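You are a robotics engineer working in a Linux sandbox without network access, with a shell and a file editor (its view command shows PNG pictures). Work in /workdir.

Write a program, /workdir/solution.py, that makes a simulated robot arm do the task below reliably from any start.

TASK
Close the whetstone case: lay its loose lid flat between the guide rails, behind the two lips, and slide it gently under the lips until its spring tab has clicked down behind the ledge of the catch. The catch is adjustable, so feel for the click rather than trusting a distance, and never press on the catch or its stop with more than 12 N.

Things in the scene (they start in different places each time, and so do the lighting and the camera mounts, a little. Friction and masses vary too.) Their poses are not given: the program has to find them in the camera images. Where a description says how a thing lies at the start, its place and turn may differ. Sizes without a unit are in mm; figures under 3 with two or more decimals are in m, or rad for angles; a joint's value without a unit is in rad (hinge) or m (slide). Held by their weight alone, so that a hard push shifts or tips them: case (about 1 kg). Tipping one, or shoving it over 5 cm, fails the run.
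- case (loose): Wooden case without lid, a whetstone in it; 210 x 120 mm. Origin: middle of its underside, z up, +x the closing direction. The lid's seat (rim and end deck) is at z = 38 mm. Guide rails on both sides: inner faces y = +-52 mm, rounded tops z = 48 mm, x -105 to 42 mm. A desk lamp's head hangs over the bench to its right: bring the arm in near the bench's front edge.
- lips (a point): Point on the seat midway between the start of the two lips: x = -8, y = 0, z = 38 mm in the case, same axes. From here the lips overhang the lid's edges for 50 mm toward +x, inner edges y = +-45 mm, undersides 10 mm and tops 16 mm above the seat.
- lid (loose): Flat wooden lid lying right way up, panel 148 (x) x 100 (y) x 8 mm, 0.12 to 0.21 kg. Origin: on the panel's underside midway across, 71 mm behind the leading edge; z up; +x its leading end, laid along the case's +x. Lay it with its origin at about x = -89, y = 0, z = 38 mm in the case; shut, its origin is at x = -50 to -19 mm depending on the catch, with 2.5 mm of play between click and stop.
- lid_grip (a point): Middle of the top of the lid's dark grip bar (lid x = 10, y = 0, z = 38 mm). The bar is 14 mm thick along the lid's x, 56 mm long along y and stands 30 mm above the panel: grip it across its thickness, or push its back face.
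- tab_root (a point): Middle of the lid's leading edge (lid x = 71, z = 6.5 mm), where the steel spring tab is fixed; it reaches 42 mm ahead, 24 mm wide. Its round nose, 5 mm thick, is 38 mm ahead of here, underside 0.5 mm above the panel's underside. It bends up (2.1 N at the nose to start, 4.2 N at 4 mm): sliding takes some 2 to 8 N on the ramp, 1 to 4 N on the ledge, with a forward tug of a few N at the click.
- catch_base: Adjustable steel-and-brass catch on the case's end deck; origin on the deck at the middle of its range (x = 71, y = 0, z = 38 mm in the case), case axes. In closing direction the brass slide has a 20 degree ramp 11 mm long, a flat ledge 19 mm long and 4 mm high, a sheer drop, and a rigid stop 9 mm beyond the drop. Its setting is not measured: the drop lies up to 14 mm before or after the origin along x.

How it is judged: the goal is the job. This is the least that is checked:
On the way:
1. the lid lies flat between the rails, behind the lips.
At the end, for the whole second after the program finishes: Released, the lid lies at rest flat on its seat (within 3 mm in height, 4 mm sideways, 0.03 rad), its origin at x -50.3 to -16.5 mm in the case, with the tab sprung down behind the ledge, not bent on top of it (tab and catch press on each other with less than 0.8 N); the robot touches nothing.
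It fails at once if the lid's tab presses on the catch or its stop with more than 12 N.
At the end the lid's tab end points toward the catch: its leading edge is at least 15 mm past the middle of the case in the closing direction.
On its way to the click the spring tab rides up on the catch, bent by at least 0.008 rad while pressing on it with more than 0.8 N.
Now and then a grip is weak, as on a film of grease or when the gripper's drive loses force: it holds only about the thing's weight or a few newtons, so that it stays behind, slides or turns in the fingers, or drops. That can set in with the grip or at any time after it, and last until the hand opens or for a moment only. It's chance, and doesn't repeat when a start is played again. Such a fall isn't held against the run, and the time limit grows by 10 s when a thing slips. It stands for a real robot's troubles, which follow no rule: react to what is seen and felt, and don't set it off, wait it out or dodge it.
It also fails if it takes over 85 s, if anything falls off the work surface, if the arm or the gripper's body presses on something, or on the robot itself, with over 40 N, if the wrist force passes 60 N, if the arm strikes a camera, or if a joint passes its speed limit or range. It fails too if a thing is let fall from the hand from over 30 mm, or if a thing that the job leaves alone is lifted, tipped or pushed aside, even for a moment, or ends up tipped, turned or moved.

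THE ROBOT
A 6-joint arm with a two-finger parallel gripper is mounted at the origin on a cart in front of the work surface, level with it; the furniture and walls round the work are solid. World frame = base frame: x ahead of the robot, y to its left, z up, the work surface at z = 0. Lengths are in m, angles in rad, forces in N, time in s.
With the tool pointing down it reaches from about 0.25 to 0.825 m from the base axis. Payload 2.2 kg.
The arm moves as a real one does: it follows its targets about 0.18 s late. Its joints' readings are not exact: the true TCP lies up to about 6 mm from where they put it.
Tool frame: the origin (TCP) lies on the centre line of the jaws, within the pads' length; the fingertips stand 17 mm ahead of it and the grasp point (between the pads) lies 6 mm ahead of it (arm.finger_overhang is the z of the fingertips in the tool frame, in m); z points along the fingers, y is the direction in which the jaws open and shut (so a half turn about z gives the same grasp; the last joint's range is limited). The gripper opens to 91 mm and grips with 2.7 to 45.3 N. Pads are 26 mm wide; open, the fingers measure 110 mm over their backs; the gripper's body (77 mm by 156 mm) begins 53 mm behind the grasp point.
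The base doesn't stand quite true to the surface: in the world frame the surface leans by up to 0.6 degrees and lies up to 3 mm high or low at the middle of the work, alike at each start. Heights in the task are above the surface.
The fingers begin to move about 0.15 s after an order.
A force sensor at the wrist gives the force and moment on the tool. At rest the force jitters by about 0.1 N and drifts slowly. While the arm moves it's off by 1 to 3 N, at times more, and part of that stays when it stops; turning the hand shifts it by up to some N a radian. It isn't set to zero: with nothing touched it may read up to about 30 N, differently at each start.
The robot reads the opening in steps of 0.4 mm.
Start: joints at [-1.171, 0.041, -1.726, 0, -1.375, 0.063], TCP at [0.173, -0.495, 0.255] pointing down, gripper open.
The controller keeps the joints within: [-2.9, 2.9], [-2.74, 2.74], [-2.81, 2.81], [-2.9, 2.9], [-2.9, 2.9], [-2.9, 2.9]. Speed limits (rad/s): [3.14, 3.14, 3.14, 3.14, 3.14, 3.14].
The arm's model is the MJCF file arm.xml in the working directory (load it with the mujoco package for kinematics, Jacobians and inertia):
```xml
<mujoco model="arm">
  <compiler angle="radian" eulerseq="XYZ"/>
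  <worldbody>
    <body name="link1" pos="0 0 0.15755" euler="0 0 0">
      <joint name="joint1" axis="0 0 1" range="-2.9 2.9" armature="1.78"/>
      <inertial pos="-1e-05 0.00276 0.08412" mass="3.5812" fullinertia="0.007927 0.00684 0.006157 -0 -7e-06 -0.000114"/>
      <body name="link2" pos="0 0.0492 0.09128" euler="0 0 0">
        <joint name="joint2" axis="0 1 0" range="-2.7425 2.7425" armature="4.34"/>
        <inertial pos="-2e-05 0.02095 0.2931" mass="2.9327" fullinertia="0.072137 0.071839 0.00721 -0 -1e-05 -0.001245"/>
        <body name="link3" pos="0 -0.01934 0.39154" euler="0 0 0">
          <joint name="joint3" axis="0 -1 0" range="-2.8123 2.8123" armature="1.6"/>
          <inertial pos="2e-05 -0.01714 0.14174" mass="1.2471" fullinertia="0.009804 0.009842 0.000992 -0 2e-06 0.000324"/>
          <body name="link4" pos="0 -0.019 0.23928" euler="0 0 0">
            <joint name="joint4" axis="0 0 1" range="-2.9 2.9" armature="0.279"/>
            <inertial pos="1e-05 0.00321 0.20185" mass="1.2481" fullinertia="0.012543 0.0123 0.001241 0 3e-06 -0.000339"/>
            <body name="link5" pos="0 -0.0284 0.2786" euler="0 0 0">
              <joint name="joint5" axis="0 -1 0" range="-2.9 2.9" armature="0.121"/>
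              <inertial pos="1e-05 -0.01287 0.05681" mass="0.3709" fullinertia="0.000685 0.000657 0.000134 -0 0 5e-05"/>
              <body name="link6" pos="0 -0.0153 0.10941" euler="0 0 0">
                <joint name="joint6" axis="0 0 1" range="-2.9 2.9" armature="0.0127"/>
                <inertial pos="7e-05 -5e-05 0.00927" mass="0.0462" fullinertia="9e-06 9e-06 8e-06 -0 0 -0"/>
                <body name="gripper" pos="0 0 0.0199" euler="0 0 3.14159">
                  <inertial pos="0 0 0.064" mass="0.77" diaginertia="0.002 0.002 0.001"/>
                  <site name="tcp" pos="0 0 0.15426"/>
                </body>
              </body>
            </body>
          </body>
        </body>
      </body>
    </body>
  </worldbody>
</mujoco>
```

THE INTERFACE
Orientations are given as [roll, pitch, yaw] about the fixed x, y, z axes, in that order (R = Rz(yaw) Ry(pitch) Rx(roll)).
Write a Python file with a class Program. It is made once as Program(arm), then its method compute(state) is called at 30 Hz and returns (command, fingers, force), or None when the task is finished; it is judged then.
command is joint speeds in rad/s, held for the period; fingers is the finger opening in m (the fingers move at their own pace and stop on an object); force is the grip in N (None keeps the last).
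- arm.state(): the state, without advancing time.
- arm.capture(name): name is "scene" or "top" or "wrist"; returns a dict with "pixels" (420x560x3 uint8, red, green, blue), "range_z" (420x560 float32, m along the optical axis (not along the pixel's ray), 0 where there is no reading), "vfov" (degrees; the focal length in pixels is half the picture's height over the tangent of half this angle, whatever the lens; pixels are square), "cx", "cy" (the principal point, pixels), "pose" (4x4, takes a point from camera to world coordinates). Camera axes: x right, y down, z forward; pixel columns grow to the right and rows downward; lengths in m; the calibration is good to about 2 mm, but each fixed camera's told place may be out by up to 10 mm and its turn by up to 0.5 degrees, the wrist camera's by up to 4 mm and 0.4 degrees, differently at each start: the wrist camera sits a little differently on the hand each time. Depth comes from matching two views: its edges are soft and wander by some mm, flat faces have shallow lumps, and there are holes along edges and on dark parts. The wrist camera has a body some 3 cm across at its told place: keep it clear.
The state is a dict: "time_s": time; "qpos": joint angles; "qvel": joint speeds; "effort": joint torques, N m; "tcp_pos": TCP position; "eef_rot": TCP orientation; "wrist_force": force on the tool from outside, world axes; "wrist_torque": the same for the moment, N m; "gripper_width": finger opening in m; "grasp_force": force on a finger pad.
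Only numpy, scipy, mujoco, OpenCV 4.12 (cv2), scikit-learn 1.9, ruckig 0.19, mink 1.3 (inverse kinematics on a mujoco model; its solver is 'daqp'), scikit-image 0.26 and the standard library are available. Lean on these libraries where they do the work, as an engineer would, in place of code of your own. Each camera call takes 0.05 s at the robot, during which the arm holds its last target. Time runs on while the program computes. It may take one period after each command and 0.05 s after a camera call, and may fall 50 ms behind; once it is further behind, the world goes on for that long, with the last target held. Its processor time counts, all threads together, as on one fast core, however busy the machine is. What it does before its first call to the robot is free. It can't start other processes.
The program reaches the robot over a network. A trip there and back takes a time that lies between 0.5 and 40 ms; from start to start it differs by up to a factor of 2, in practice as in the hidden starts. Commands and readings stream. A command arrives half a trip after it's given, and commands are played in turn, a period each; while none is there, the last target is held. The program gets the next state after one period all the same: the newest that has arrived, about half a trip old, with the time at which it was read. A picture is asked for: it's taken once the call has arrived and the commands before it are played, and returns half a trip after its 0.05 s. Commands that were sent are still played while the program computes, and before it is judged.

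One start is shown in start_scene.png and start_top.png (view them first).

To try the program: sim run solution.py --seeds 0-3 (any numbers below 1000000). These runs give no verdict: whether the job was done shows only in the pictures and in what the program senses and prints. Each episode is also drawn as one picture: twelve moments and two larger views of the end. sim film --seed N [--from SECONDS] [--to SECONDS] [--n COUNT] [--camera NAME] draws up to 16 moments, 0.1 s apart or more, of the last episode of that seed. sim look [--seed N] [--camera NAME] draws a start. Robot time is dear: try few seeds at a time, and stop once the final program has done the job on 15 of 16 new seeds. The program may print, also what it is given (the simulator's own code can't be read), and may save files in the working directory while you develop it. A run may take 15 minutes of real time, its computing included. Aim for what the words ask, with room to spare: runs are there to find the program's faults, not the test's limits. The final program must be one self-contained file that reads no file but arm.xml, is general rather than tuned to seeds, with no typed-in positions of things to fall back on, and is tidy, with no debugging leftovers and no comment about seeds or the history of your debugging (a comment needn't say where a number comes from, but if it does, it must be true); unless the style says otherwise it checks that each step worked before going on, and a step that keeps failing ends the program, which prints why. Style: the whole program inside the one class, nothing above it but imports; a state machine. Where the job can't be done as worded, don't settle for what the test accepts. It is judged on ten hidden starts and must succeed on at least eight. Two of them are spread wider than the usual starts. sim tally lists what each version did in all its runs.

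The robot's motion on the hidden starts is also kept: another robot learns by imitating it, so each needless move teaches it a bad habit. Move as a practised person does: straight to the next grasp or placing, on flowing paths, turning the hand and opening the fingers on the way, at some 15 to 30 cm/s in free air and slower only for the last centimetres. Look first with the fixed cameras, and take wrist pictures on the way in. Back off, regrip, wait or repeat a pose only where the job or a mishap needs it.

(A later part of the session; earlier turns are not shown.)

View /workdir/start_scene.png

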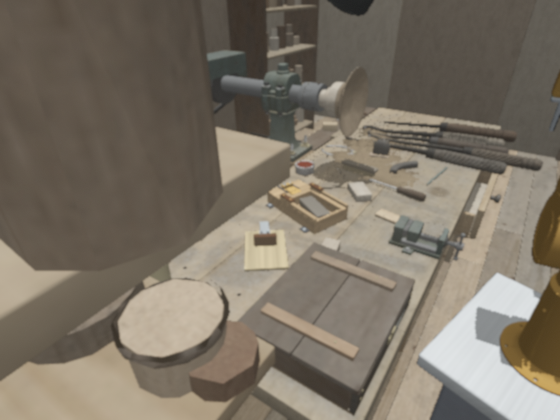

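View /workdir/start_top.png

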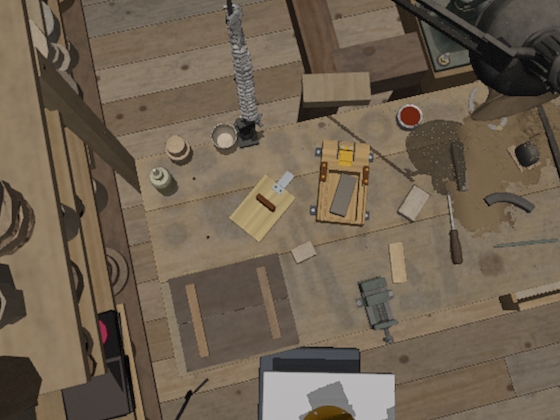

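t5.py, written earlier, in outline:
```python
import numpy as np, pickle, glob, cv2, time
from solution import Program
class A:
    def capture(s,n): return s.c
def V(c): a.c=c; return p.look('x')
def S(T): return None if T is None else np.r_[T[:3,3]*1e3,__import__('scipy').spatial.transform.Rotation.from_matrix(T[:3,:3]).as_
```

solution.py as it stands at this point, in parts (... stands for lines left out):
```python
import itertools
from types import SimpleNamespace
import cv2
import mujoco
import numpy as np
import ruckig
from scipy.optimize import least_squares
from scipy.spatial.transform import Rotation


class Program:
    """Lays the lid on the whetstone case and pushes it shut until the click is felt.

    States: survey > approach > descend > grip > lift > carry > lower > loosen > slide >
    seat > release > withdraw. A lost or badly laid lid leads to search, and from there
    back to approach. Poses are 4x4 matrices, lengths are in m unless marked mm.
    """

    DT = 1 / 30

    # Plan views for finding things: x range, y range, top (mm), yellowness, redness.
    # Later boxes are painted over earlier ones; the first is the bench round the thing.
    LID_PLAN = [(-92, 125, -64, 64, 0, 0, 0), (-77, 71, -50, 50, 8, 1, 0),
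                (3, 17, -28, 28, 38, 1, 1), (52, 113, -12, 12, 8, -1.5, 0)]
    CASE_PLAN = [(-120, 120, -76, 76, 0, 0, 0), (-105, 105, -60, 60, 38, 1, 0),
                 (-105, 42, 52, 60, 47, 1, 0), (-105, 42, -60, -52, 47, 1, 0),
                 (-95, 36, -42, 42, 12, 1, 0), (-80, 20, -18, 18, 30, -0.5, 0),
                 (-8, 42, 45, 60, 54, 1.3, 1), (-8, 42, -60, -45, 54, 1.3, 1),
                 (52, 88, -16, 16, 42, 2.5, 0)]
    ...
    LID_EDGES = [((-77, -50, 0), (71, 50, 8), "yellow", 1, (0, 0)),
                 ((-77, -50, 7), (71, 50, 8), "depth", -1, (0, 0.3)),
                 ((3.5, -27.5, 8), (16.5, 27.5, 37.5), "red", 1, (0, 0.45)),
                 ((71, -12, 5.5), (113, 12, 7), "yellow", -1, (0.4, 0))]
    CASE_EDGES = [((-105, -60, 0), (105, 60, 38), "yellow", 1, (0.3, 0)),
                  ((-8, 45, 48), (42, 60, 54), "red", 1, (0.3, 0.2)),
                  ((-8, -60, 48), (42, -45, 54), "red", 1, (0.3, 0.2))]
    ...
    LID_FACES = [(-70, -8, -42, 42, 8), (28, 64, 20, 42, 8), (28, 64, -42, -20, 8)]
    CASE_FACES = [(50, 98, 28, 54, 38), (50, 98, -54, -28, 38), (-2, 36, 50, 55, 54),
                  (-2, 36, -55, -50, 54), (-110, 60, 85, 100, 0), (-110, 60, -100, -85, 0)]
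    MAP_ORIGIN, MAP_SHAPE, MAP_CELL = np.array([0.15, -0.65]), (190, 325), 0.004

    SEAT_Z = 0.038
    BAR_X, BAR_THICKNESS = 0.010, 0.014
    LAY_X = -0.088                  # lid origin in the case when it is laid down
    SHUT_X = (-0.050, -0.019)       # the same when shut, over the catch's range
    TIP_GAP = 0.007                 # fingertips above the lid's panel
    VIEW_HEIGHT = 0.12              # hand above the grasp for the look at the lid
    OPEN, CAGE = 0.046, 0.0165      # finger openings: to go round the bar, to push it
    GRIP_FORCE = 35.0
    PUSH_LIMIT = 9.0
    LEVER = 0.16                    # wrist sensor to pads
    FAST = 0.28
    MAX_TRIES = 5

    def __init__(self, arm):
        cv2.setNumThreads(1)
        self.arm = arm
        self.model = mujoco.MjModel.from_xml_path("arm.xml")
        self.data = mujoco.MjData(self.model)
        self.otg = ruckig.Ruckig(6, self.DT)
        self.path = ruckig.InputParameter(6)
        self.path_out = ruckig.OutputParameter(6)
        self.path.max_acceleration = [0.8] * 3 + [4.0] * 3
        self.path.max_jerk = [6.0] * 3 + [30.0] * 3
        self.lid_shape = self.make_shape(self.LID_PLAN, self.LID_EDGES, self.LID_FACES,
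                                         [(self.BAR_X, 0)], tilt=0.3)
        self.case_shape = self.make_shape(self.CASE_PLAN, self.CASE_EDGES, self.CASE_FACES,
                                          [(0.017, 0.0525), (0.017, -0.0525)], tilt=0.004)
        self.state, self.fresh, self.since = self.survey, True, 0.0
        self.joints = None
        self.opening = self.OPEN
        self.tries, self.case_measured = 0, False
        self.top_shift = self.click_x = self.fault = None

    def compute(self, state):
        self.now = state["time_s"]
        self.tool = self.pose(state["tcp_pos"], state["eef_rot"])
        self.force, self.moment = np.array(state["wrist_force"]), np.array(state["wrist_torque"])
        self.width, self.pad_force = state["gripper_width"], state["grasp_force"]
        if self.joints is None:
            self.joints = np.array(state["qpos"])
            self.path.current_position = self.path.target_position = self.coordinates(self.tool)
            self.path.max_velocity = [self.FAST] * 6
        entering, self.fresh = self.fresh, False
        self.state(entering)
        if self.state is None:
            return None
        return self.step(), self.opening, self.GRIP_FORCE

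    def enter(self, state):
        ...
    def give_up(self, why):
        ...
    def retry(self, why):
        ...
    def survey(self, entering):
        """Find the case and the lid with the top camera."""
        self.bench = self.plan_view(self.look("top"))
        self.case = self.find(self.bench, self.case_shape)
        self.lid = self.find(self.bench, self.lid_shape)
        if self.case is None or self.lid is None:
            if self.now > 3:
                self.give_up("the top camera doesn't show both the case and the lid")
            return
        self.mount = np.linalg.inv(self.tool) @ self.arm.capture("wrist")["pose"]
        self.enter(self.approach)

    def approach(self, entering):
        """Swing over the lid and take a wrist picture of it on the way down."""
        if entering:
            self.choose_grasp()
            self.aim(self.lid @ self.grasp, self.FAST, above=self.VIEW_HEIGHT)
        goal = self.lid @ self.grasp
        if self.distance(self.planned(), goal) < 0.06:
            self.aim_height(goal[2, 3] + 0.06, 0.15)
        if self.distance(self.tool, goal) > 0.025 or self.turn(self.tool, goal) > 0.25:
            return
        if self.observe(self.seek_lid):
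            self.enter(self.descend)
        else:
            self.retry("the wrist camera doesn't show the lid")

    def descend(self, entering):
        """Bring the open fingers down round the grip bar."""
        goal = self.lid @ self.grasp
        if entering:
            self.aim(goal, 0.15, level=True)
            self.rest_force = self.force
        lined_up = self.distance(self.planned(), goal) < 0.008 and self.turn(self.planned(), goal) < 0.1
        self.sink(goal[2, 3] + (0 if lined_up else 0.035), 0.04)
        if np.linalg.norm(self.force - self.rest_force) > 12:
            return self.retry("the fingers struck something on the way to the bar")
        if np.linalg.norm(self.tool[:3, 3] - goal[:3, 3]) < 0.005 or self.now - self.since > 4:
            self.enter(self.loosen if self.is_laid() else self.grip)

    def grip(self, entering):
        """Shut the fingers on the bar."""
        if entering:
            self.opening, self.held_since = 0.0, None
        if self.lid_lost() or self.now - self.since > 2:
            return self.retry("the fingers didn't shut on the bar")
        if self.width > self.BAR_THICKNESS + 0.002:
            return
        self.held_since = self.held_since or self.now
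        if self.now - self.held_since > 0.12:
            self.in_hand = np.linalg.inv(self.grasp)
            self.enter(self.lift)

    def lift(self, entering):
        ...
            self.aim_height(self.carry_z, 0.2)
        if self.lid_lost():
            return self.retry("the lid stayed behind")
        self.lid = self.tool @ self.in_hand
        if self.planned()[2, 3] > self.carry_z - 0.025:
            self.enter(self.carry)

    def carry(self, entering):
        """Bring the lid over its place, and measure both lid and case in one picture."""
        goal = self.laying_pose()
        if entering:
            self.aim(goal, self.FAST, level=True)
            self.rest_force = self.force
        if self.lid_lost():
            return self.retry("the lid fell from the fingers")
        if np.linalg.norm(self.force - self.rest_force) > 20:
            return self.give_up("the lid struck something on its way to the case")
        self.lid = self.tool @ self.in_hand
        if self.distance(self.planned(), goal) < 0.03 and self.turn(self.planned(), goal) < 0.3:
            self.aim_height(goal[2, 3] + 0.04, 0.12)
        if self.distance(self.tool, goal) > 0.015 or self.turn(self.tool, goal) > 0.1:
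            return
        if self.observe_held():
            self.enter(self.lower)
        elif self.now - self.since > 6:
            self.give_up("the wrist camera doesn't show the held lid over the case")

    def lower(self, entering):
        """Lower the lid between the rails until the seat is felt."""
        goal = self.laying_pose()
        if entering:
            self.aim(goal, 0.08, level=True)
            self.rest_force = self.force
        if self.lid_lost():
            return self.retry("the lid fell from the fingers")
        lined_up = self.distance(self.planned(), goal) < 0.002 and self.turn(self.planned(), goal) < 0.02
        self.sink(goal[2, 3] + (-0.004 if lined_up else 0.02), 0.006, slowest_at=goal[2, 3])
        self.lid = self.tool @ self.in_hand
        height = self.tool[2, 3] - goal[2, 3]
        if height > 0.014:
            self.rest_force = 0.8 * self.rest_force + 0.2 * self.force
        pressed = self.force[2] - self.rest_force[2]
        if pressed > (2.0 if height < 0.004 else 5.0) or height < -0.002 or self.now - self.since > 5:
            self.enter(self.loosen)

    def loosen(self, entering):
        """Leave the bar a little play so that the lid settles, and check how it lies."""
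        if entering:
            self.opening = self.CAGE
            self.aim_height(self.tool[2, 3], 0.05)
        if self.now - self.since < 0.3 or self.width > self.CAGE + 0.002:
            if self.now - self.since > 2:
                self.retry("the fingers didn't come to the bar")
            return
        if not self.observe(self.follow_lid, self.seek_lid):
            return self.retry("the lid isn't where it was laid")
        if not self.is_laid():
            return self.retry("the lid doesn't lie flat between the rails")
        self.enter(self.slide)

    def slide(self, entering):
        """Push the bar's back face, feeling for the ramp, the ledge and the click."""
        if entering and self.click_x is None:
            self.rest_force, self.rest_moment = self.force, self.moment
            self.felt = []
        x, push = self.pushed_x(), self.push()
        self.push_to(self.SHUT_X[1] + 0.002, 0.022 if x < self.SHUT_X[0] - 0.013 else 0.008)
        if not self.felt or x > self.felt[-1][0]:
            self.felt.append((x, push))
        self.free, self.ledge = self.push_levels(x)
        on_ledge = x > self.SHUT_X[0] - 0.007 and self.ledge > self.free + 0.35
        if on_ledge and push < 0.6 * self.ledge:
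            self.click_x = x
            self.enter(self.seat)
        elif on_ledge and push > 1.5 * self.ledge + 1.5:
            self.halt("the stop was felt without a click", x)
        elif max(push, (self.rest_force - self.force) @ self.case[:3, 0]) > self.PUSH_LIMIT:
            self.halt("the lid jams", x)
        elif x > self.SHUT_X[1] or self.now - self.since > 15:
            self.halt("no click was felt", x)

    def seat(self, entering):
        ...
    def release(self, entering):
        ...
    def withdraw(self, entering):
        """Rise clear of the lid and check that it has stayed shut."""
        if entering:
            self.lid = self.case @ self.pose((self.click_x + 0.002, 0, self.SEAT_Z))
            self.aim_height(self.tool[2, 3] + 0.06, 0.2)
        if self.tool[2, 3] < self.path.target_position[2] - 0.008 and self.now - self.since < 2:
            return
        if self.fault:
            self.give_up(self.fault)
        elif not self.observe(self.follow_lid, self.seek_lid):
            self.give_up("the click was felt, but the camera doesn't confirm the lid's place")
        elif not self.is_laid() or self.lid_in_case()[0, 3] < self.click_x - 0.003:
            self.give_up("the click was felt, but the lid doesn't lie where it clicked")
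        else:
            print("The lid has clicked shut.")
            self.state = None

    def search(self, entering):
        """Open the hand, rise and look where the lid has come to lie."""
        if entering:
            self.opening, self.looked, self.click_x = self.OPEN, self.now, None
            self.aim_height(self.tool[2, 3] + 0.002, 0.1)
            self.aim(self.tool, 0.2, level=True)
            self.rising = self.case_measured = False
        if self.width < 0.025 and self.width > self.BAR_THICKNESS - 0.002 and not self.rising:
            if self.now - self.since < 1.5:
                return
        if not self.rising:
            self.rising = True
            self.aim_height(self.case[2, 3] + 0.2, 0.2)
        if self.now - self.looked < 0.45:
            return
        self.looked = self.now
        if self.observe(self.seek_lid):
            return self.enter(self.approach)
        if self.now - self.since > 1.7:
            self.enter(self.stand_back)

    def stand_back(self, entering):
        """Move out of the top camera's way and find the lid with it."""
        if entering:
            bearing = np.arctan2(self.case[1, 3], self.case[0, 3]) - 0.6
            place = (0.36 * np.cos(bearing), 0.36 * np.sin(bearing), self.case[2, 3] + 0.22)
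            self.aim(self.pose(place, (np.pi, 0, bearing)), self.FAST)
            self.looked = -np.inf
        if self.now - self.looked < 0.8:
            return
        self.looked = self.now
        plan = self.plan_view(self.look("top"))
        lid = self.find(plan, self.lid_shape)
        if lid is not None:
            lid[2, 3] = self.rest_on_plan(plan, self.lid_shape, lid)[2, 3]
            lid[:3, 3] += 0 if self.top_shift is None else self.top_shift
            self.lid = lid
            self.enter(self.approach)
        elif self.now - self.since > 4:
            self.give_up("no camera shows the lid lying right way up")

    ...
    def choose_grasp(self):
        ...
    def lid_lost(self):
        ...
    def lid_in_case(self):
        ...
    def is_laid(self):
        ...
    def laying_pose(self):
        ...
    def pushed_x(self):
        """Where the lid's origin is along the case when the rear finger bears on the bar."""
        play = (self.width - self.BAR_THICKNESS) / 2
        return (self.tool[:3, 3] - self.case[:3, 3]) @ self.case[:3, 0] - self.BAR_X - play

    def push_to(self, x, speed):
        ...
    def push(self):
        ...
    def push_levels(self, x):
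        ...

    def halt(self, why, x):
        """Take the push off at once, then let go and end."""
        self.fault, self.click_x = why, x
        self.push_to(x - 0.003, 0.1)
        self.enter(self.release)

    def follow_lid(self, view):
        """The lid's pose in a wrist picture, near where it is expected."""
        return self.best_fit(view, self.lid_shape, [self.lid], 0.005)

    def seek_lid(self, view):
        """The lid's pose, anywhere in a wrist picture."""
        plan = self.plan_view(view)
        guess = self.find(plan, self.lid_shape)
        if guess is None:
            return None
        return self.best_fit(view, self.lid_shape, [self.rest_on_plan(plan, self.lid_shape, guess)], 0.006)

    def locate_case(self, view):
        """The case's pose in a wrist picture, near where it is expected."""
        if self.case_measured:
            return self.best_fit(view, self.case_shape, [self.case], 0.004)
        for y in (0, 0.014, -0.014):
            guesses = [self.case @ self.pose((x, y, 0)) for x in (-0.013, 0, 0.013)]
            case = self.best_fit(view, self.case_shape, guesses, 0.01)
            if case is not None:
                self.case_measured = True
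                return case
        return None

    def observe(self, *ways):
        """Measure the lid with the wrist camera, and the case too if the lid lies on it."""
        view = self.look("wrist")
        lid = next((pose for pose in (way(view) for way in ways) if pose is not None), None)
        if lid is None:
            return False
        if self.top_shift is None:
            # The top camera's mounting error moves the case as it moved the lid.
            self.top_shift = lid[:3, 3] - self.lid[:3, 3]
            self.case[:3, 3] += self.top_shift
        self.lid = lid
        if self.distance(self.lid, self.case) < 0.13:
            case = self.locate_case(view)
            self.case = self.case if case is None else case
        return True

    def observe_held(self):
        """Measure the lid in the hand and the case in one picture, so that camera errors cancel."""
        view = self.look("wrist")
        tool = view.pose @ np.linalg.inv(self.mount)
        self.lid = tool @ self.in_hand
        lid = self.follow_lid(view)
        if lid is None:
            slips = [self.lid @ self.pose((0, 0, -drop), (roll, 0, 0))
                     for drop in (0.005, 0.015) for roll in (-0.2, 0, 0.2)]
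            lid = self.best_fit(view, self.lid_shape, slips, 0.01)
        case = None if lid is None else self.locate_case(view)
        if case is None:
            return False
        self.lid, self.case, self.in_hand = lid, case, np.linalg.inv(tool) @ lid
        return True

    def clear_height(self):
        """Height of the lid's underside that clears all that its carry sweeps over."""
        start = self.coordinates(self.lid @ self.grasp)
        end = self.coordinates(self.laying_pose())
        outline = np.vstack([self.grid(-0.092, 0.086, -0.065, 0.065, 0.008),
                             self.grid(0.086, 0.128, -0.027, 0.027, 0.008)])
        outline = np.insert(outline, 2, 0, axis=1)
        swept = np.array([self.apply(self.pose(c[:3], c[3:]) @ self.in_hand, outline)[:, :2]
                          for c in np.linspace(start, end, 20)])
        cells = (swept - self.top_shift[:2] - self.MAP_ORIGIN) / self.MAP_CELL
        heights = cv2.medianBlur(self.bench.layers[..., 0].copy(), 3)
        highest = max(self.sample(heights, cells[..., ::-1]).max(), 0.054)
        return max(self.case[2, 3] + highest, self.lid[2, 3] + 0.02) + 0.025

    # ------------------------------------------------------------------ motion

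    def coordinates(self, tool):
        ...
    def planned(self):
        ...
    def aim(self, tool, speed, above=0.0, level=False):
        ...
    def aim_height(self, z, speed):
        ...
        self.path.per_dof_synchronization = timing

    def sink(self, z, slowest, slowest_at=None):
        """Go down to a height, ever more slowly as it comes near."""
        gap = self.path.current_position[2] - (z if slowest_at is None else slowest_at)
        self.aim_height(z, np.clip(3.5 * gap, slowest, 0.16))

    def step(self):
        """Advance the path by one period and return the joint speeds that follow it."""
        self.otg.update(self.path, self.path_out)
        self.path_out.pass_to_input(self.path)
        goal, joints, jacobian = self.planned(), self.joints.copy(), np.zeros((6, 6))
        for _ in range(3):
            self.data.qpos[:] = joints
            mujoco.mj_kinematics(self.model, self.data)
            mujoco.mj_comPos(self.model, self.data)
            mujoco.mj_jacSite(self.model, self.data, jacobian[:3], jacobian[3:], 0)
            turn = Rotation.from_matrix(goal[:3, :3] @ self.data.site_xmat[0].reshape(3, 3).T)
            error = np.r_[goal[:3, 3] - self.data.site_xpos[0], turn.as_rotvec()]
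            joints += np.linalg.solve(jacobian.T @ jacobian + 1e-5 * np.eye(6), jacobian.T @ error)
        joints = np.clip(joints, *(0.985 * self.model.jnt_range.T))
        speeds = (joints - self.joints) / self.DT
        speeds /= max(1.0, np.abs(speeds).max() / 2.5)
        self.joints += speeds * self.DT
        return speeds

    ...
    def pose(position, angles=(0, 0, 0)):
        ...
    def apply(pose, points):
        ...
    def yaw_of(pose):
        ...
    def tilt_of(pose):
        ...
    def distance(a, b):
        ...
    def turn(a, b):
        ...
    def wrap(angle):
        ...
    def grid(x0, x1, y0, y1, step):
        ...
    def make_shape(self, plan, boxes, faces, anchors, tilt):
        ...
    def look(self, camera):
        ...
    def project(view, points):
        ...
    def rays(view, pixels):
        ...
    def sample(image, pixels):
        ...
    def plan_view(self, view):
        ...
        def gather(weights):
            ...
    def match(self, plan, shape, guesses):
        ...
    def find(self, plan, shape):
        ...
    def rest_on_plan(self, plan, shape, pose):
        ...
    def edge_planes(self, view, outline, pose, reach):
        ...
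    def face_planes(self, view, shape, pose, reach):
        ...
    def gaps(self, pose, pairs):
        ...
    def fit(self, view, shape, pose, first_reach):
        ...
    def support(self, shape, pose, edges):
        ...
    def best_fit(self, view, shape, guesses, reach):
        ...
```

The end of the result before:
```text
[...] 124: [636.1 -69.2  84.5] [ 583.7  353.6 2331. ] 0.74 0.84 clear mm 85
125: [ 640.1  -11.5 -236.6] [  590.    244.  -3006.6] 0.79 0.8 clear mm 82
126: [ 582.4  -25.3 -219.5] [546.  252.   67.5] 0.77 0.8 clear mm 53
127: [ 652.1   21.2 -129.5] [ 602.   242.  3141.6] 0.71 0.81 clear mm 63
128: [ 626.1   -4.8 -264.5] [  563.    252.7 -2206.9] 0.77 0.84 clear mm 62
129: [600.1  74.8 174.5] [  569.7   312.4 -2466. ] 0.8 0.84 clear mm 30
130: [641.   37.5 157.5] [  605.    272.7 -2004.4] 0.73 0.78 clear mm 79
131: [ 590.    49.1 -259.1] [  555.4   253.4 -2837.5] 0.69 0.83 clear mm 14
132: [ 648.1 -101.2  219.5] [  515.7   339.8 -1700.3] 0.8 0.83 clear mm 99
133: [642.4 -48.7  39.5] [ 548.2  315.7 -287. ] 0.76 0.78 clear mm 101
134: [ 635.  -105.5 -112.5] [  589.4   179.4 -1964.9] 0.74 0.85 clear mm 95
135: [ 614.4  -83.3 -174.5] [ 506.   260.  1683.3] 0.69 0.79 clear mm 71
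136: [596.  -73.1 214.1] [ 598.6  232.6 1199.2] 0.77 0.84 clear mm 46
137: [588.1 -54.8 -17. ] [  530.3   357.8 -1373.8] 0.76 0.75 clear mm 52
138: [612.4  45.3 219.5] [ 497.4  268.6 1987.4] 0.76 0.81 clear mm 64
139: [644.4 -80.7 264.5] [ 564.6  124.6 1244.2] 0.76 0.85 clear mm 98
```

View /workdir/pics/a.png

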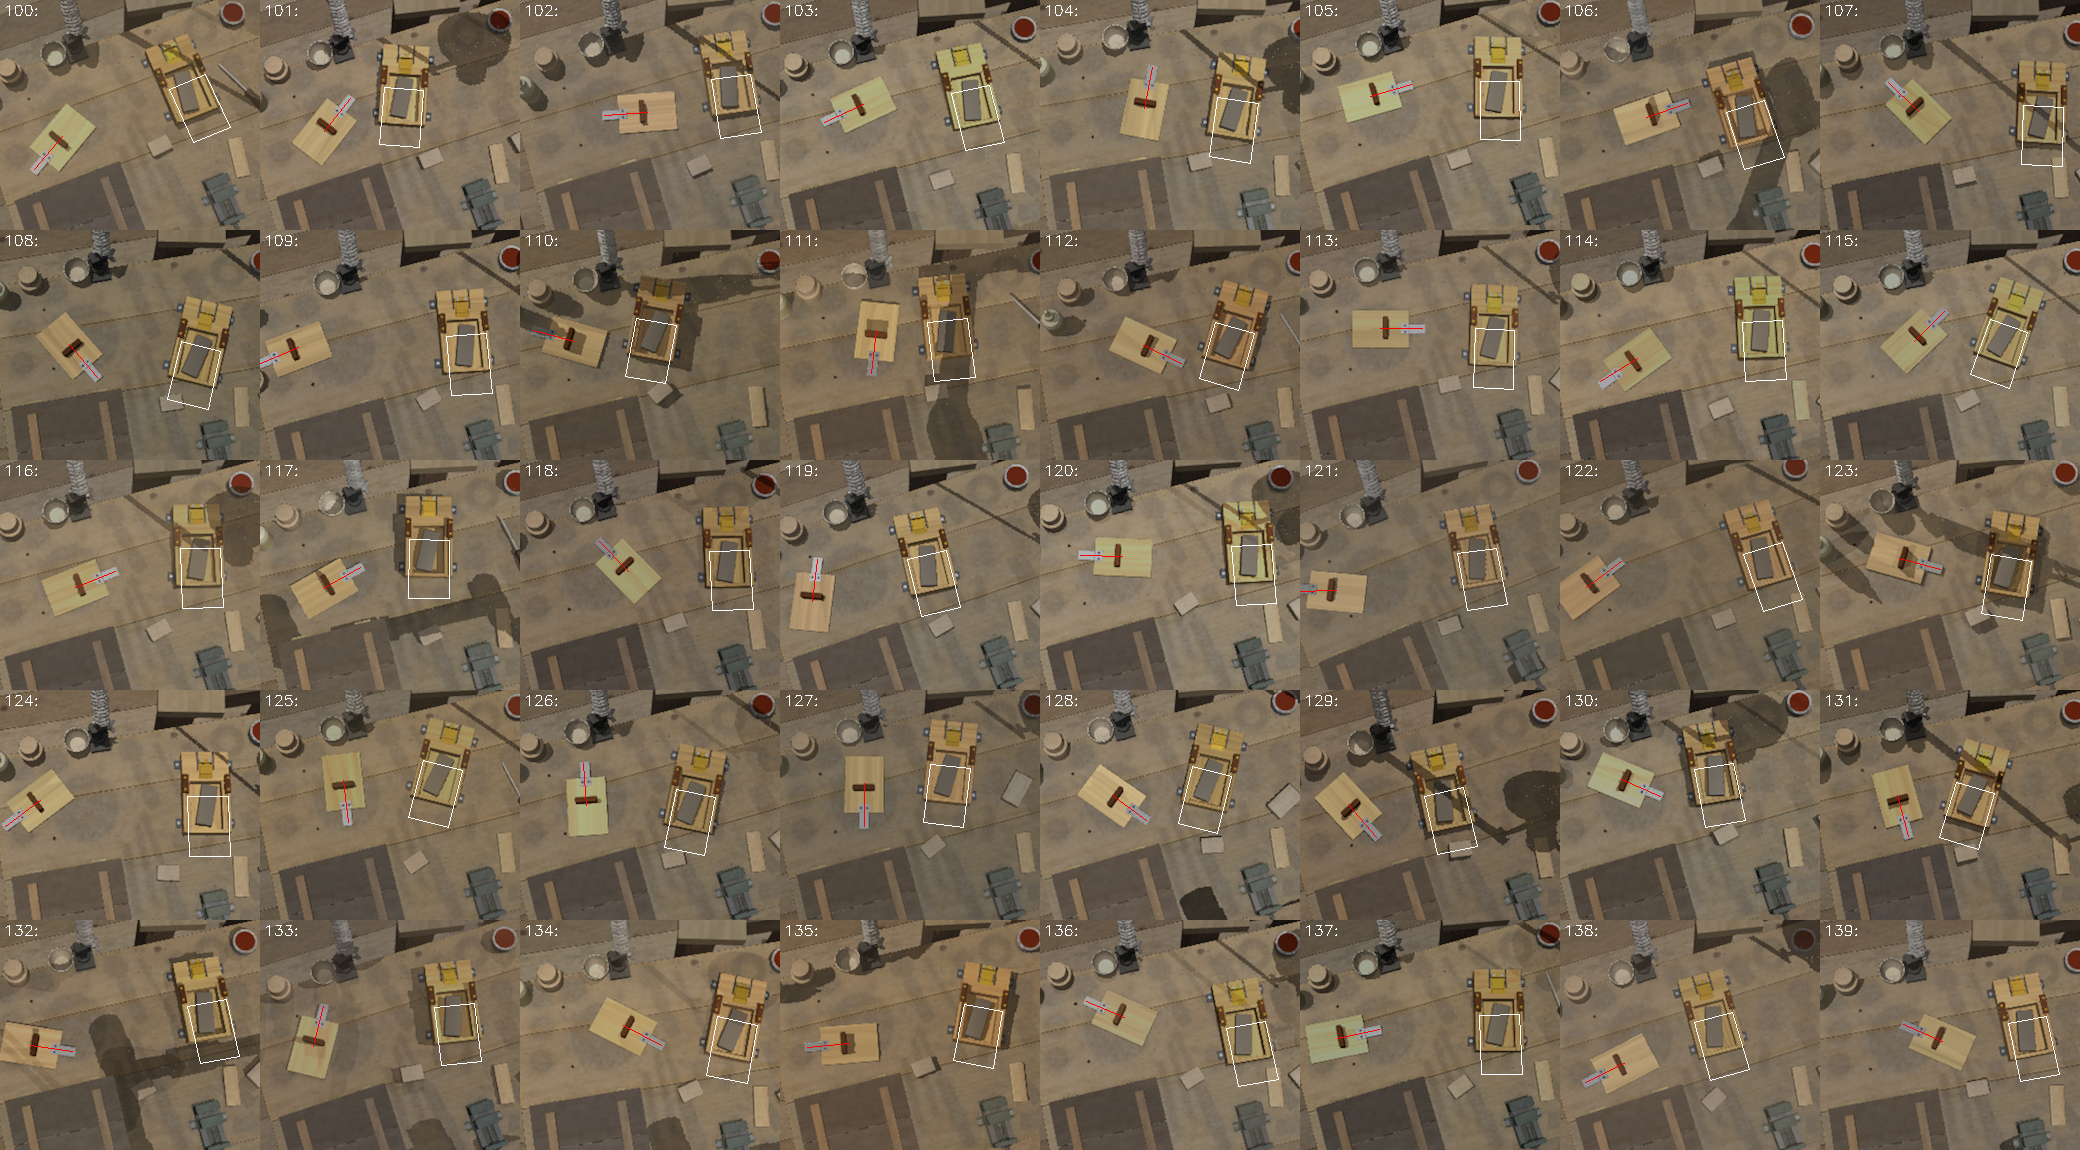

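```bash
cd /workdir; python - <<'E'
s=open('solution.py').read()
def rep(a,b):
    global s
    assert s.count(a)>=1,a
    s=s.replace(a,b)
def between(a,b,new):
    global s
    i=s.index(a);j=s.index(b,i) if b else len(s)
    s=s[:i]+new+s[j:]
between('    States: survey','    """\n\n    DT','''    States: survey > approach > descend > grip > lift > carry > lower > loosen > slide >
    seat > release > withdraw. A lost or badly laid lid leads to search (and stand_back),
    and from there back to approach. If the lid would have no room behind the case,
    visit_case > reach_behind > make_room > leave_case come before approach.
    Poses are 4x4 matrices; lengths are in m unless marked mm.
''')
rep("0.046, 0.0165 ","0.046, 0.0157 ")
rep("GRIP_FORCE = 35.0","GRIP_FORCE = 22.0")
rep("        self.joints = None\n","        self.joints = self.usual_force = None\n")
rep('''            self.path.max_velocity = [self.FAST] * 6
''','''            self.path.max_velocity = [self.FAST] * 6
            self.usual_force = self.force
        self.jolt = self.force - self.usual_force
        self.usual_force = self.usual_force + 0.1 * self.jolt
''')
between("        self.enter(self.approach)\n\n    def approach","    def approach",'''        self.shortfall = self.room_lacking()
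        self.enter(self.visit_case if self.shortfall > 0 else self.approach)

    def visit_case(self, entering):
        """Swing over the case's rear end and measure the case on the way down."""
        goal = self.behind_case(-0.01)
        if entering:
            self.aim(goal, self.FAST, above=self.VIEW_HEIGHT)
        if self.distance(self.tool, goal) > 0.025:
            return
        case = self.seek(self.look("wrist"), self.case_shape)
        if case is not None:
            self.top_shift, self.case = case[:3, 3] - self.case[:3, 3], case
            self.lid[:3, 3] += self.top_shift
            self.enter(self.reach_behind)
        elif self.now - self.since > 5:
            self.give_up("the wrist camera doesn't show the case")

    def reach_behind(self, entering):
        """Bring the fingertips down behind the case's rear wall."""
        goal = self.behind_case(-0.01)
        if entering:
            self.aim(goal, 0.15, level=True)
        self.sink(goal[2, 3] + (0 if self.distance(self.planned(), goal) < 0.004 else 0.03), 0.04)
        if np.linalg.norm(self.jolt) > 10 or self.now - self.since > 4:
            self.stop_sinking()
            self.give_up("there is no room for the lid, nor for the fingers, behind the case")
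        elif self.tool[2, 3] < goal[2, 3] + 0.006:
            self.enter(self.make_room)

    def make_room(self, entering):
        """Ease the case forward by as much as the lid's overhang lacks."""
        goal = self.behind_case(self.shortfall)
        if entering:
            self.aim(goal, 0.025)
            self.rest_force = self.force
        if (self.distance(self.tool, goal) < 0.002 or self.now - self.since > 4
                or np.linalg.norm(self.force - self.rest_force) > 25):
            self.enter(self.leave_case)

    def leave_case(self, entering):
        """Rise from behind the case and check that it has moved."""
        if entering:
            self.aim(self.tool @ self.pose((-0.01, 0, -0.1)), 0.2)
        if self.tool[2, 3] < self.case[2, 3] + 0.11 and self.now - self.since < 2:
            return
        case = self.seek(self.look("wrist"), self.case_shape)
        if case is None or (case - self.case)[:3, 3] @ self.case[:3, 0] < self.shortfall - 0.006:
            return self.give_up("the case didn't move to make room for the lid")
        self.case = case
        self.enter(self.approach)

''')
between("    def descend","    def grip(",'''    def descend(self, entering):
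        """Bring the open fingers down round the grip bar."""
        goal = self.lid @ self.grasp
        if entering:
            self.aim(goal, 0.15, level=True)
        lined_up = self.distance(self.planned(), goal) < 0.008 and self.turn(self.planned(), goal) < 0.1
        self.sink(goal[2, 3] + (0 if lined_up else 0.035), 0.05)
        if np.linalg.norm(self.jolt) > 10 or self.now - self.since > 5:
            self.stop_sinking()
            self.retry("the fingers didn't get down round the bar")
        elif np.linalg.norm(self.tool[:3, 3] - goal[:3, 3]) < 0.01:
            self.enter(self.loosen if self.is_laid() else self.grip)

''')
rep("self.now - self.held_since > 0.12","self.now - self.held_since > 0.09")
between("    def carry","    def slide",'''    def carry(self, entering):
        """Bring the lid over its place, and measure both lid and case in one picture."""
        goal = self.laying_pose()
        if entering:
            self.aim(goal, self.FAST, level=True)
            self.pictures = 0
        if self.lid_lost():
            return self.retry("the lid slipped from the fingers")
        if np.linalg.norm(self.jolt) > 20:
            return self.give_up("the lid struck something on its way to the case")
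        if self.distance(self.planned(), goal) < 0.02 and self.turn(self.planned(), goal) < 0.2:
            self.aim_height(goal[2, 3] + 0.04, 0.12)
        if self.distance(self.tool, goal) > 0.015 or self.turn(self.tool, goal) > 0.1:
            if self.now - self.since > 8:
                self.give_up("the arm doesn't reach the case")
            return
        # A lid that can't be made out in the hand is set down too: loosen then finds how it lies.
        self.pictures += 1
        if self.observe_held() or self.pictures >= 4:
            self.enter(self.lower)

    def lower(self, entering):
        """Lower the lid between the rails until the seat is felt."""
        goal = self.laying_pose()
        if entering:
            self.aim(goal, 0.1, level=True)
        if self.lid_lost():
            return self.retry("the lid slipped from the fingers")
        lined_up = self.distance(self.planned(), goal) < 0.003 and self.turn(self.planned(), goal) < 0.03
        self.sink(goal[2, 3] + (-0.004 if lined_up else 0.02), 0.008, slowest_at=goal[2, 3])
        self.lid = self.tool @ self.in_hand
        height = self.tool[2, 3] - goal[2, 3]
        if self.jolt[2] > (1.8 if height < 0.003 else 5.0) or height < -0.002 or self.now - self.since > 5:
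            self.stop_sinking()
            self.enter(self.loosen)

    def loosen(self, entering):
        """Leave the bar a little play so that the lid settles, and check how it lies."""
        if entering:
            self.opening = self.CAGE
        if self.now - self.since < 0.28 or self.width > self.CAGE + 0.001:
            if self.now - self.since > 1.2:
                self.retry("the bar doesn't lie square between the fingers")
            return
        if not self.observe(expected=True):
            return self.retry("the lid isn't where it was laid")
        if not self.is_laid():
            return self.retry("the lid doesn't lie flat between the rails")
        self.grasp[:2, 3] = (np.linalg.inv(self.lid) @ self.tool)[:2, 3]
        self.enter(self.slide)

''')
rep("            self.felt = []\n","            self.felt, self.ramp_x = [], np.inf\n")
rep('''        self.push_to(self.SHUT_X[1] + 0.002, 0.022 if x < self.SHUT_X[0] - 0.013 else 0.008)
''','''        if push > 1.1:
            self.ramp_x = min(self.ramp_x, x)
        # The drop comes 20 to 30 mm after the ramp is first felt; slow down well before it.
        near_drop = x > min(self.ramp_x + 0.011, self.SHUT_X[1] - 0.022)
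        self.push_to(self.SHUT_X[1] + 0.006, 0.008 if near_drop else 0.022)
''')
rep("elif x > self.SHUT_X[1] or","elif x > self.SHUT_X[1] + 0.003 or")
rep("self.aim_height(self.tool[2, 3] + 0.06, 0.2)","self.aim_height(self.tool[2, 3] + 0.06, 0.2)")
between("    def search","    def stand_back",'''    def search(self, entering):
        """Open the hand, rise and look where the lid has come to lie."""
        if entering:
            self.opening, self.looked, self.click_x = self.OPEN, self.now + 0.15, None
            self.case_measured = False
            self.on_bar = not self.lid_lost()
            self.view_z = max(self.tool[2, 3] + 0.04 * self.on_bar, self.case[2, 3] + 0.15)
            self.aim(self.pose(self.tool[:3, 3], (np.pi, 0, self.yaw_of(self.tool))) if not self.on_bar
                     else self.tool, 0.2, level=True)
        if self.on_bar and self.width < 0.025 and self.now - self.since < 1:
            return
        self.aim_height(self.view_z, 0.2)
        if self.now - self.looked < 0.35 or self.tool[2, 3] < self.view_z - 0.025:
            return
        self.looked = self.now
        if self.observe(expected=False):
            self.enter(self.approach)
        elif self.now - self.since > 2.5:
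            self.enter(self.stand_back)
        else:
            self.view_z = self.case[2, 3] + 0.22

''')
rep("self.observe(self.seek_lid)","self.observe(expected=False)")
rep("self.observe(self.follow_lid, self.seek_lid)","self.observe(expected=True)")
rep("def observe(self, *ways):","def observe(self, expected):")
rep("        lid = next((pose for pose in (way(view) for way in ways) if pose is not None), None)\n",'''        lid = self.best_fit(view, self.lid_shape, [self.lid], 0.005) if expected else None
        if lid is None:
            lid = self.seek(view, self.lid_shape)
''')
between("    def follow_lid","    def locate_case",'''    def seek(self, view, shape):
        """A thing's pose, anywhere in a wrist picture."""
        plan = self.plan_view(view)
        guess = self.find(plan, shape)
        if guess is None:
            return None
        return self.best_fit(view, shape, [self.rest_on_plan(plan, shape, guess)], 0.006)

''')
between("        self.lid = tool @ self.in_hand\n        lid = self.follow_lid","    def clear_height",'''        self.lid = tool @ self.in_hand
        lid = self.best_fit(view, self.lid_shape, [self.lid], 0.006)
        if lid is None:
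            slips = [self.lid @ self.pose((0, 0, -drop), (roll, 0, 0))
                     for drop in (0.005, 0.015) for roll in (-0.2, 0, 0.2)]
            lid = self.best_fit(view, self.lid_shape, slips, 0.01)
        case = self.locate_case(view)
        if lid is not None:
            self.lid, self.in_hand = lid, np.linalg.inv(tool) @ lid
        if case is not None:
            self.case = case
        return lid is not None and case is not None

    def heights(self):
        return cv2.medianBlur(self.bench.layers[..., 0].copy(), 3)

    def room_lacking(self):
        """How far the case must go forward for the laid lid's overhang to clear what is behind it."""
        tall = np.argwhere(self.heights() > self.SEAT_Z + 0.006) * self.MAP_CELL + self.MAP_ORIGIN
        x, y = ((tall - self.case[:2, 3]) @ self.case[:2, :2]).T
        rear = self.LAY_X - 0.077 - 0.006
        in_way = x[(np.abs(y) < 0.056) & (x > rear) & (x < -0.125)]
        return min(in_way.max() - rear + 0.005, 0.035) if len(in_way) else 0.0

    def behind_case(self, push):
        """The hand with its fingers' sides against the case's rear wall, pushed on by so much."""
        return self.case @ self.pose((-0.105 - 0.013 + push, 0, 0.029 + self.arm.finger_overhang), (np.pi, 0, 0))

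''')
rep('''        heights = cv2.medianBlur(self.bench.layers[..., 0].copy(), 3)
        highest = max(self.sample(heights,''','''        highest = max(self.sample(self.heights(),''')
rep("self.case[:3, 0] - self.BAR_X - play","self.case[:3, 0] - self.grasp[0, 3] - play")
rep('''    def step(self):''','''    def stop_sinking(self):
        """Give up the lead that the path has on the arm, so that a touch stays light."""
        for name, value in (("position", self.tool[2, 3]), ("velocity", 0.0), ("acceleration", 0.0)):
            values = list(getattr(self.path, "current_" + name))
            values[2] = value
            setattr(self.path, "current_" + name, values)
        self.aim_height(self.tool[2, 3], 0.05)

    def step(self):''')
open('solution.py','w').write(s)
E
sed -i "s/ok=p.observe(p.seek_lid) if .*/ok=p.observe(c['tag'] not in('approach','search'))/" t7.py
python - <<'E'
from t5 import *
for f in sorted(glob.glob('data/[gh]*')):
    p.bench=p.plan_view(V(pickle.load(open(f,'rb'))['top']));p.case=p.find(p.bench,p.case_shape);r=p.room_lacking()
    if r:print(f,r)
E
cat solution.py devtail.py > dev.py; sim run dev.py --seeds 4,6,7
```

```text
data/g1799219577.44.pkl 0.01658180037355247
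seed 4: ran (6.45 s, 0.11 s of it while the program computed)
  peaks (forces smoothed over 0.04 s; joint_speed as a share of its limit): {'wrist_N': 0.92, 'joint_speed': 0.24}
  printed:
    0.00 survey  | 0.28 visit_case  | Stopped: the wrist camera doesn't show the case.
    
     data/r220563.53.pkl
seed 6: ran (15.62 s, 0.12 s of it while the program computed)
  peaks (forces smoothed over 0.04 s; joint_speed as a share of its limit): {'wrist_N': 7.48, 'joint_speed': 0.39}
  printed:
    0.00 survey  | 0.30 approach  | 3.48 descend [-4.7, 202.3, 0.0, -2.1, -0.4, 1347.5]
    4.38 grip  | 5.02 lift  | 5.52 carry  | 7.00 lower [-81.4, 4.8, 83.1, 1.0, -6.0, 29.7]
    8.37 loosen  | 8.75 slide [-88.0, 0.2, 37.5, -2.8, -3.3, -0.8]
    13.15 seat  | 13.18 release  | 13.48 withdraw  | The lid has clicked shut.
    
     data/r220567.09.pkl
    final [-22.1, 0.6, 38.0, 2.3, -3.8, -1.7] free/ledge 0.57 1.9 click -0.024921686728248196
seed 7: ran (17.96 s, 0.1 s of it while the program computed)
  peaks (forces smoothed over 0.04 s; joint_speed as a share of its limit): {'wrist_N': 5.57, 'joint_speed': 0.68}
  printed:
    0.00 survey  | 0.28 approach  | 3.99 descend [-119.4, 390.2, 0.0, 1.3, 1.3, -2572.0]
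    4.99 grip  | 5.62 lift  | 6.12 carry  | 8.31 lower [-93.0, 8.6, 79.9, 4.1, 1.9, -12.0]
    10.11 loosen  | 10.49 slide [-87.5, -0.1, 37.8, 2.4, -2.5, 1.8]
    15.49 seat  | 15.53 release  | 15.82 withdraw  | The lid has clicked shut.
    
     data/r220570.36.pkl
    final [-36.3, 0.9, 38.1, 0.3, -1.0, 3.6] free/ledge 0.53 1.94 click -0.0404631811088652
seed 4 drawn, picture: /workdir/pics/film_61_4.png
seed 6 drawn, picture: /workdir/pics/film_61_6.png
seed 7 drawn, picture: /workdir/pics/film_61_7.png
3 run
```

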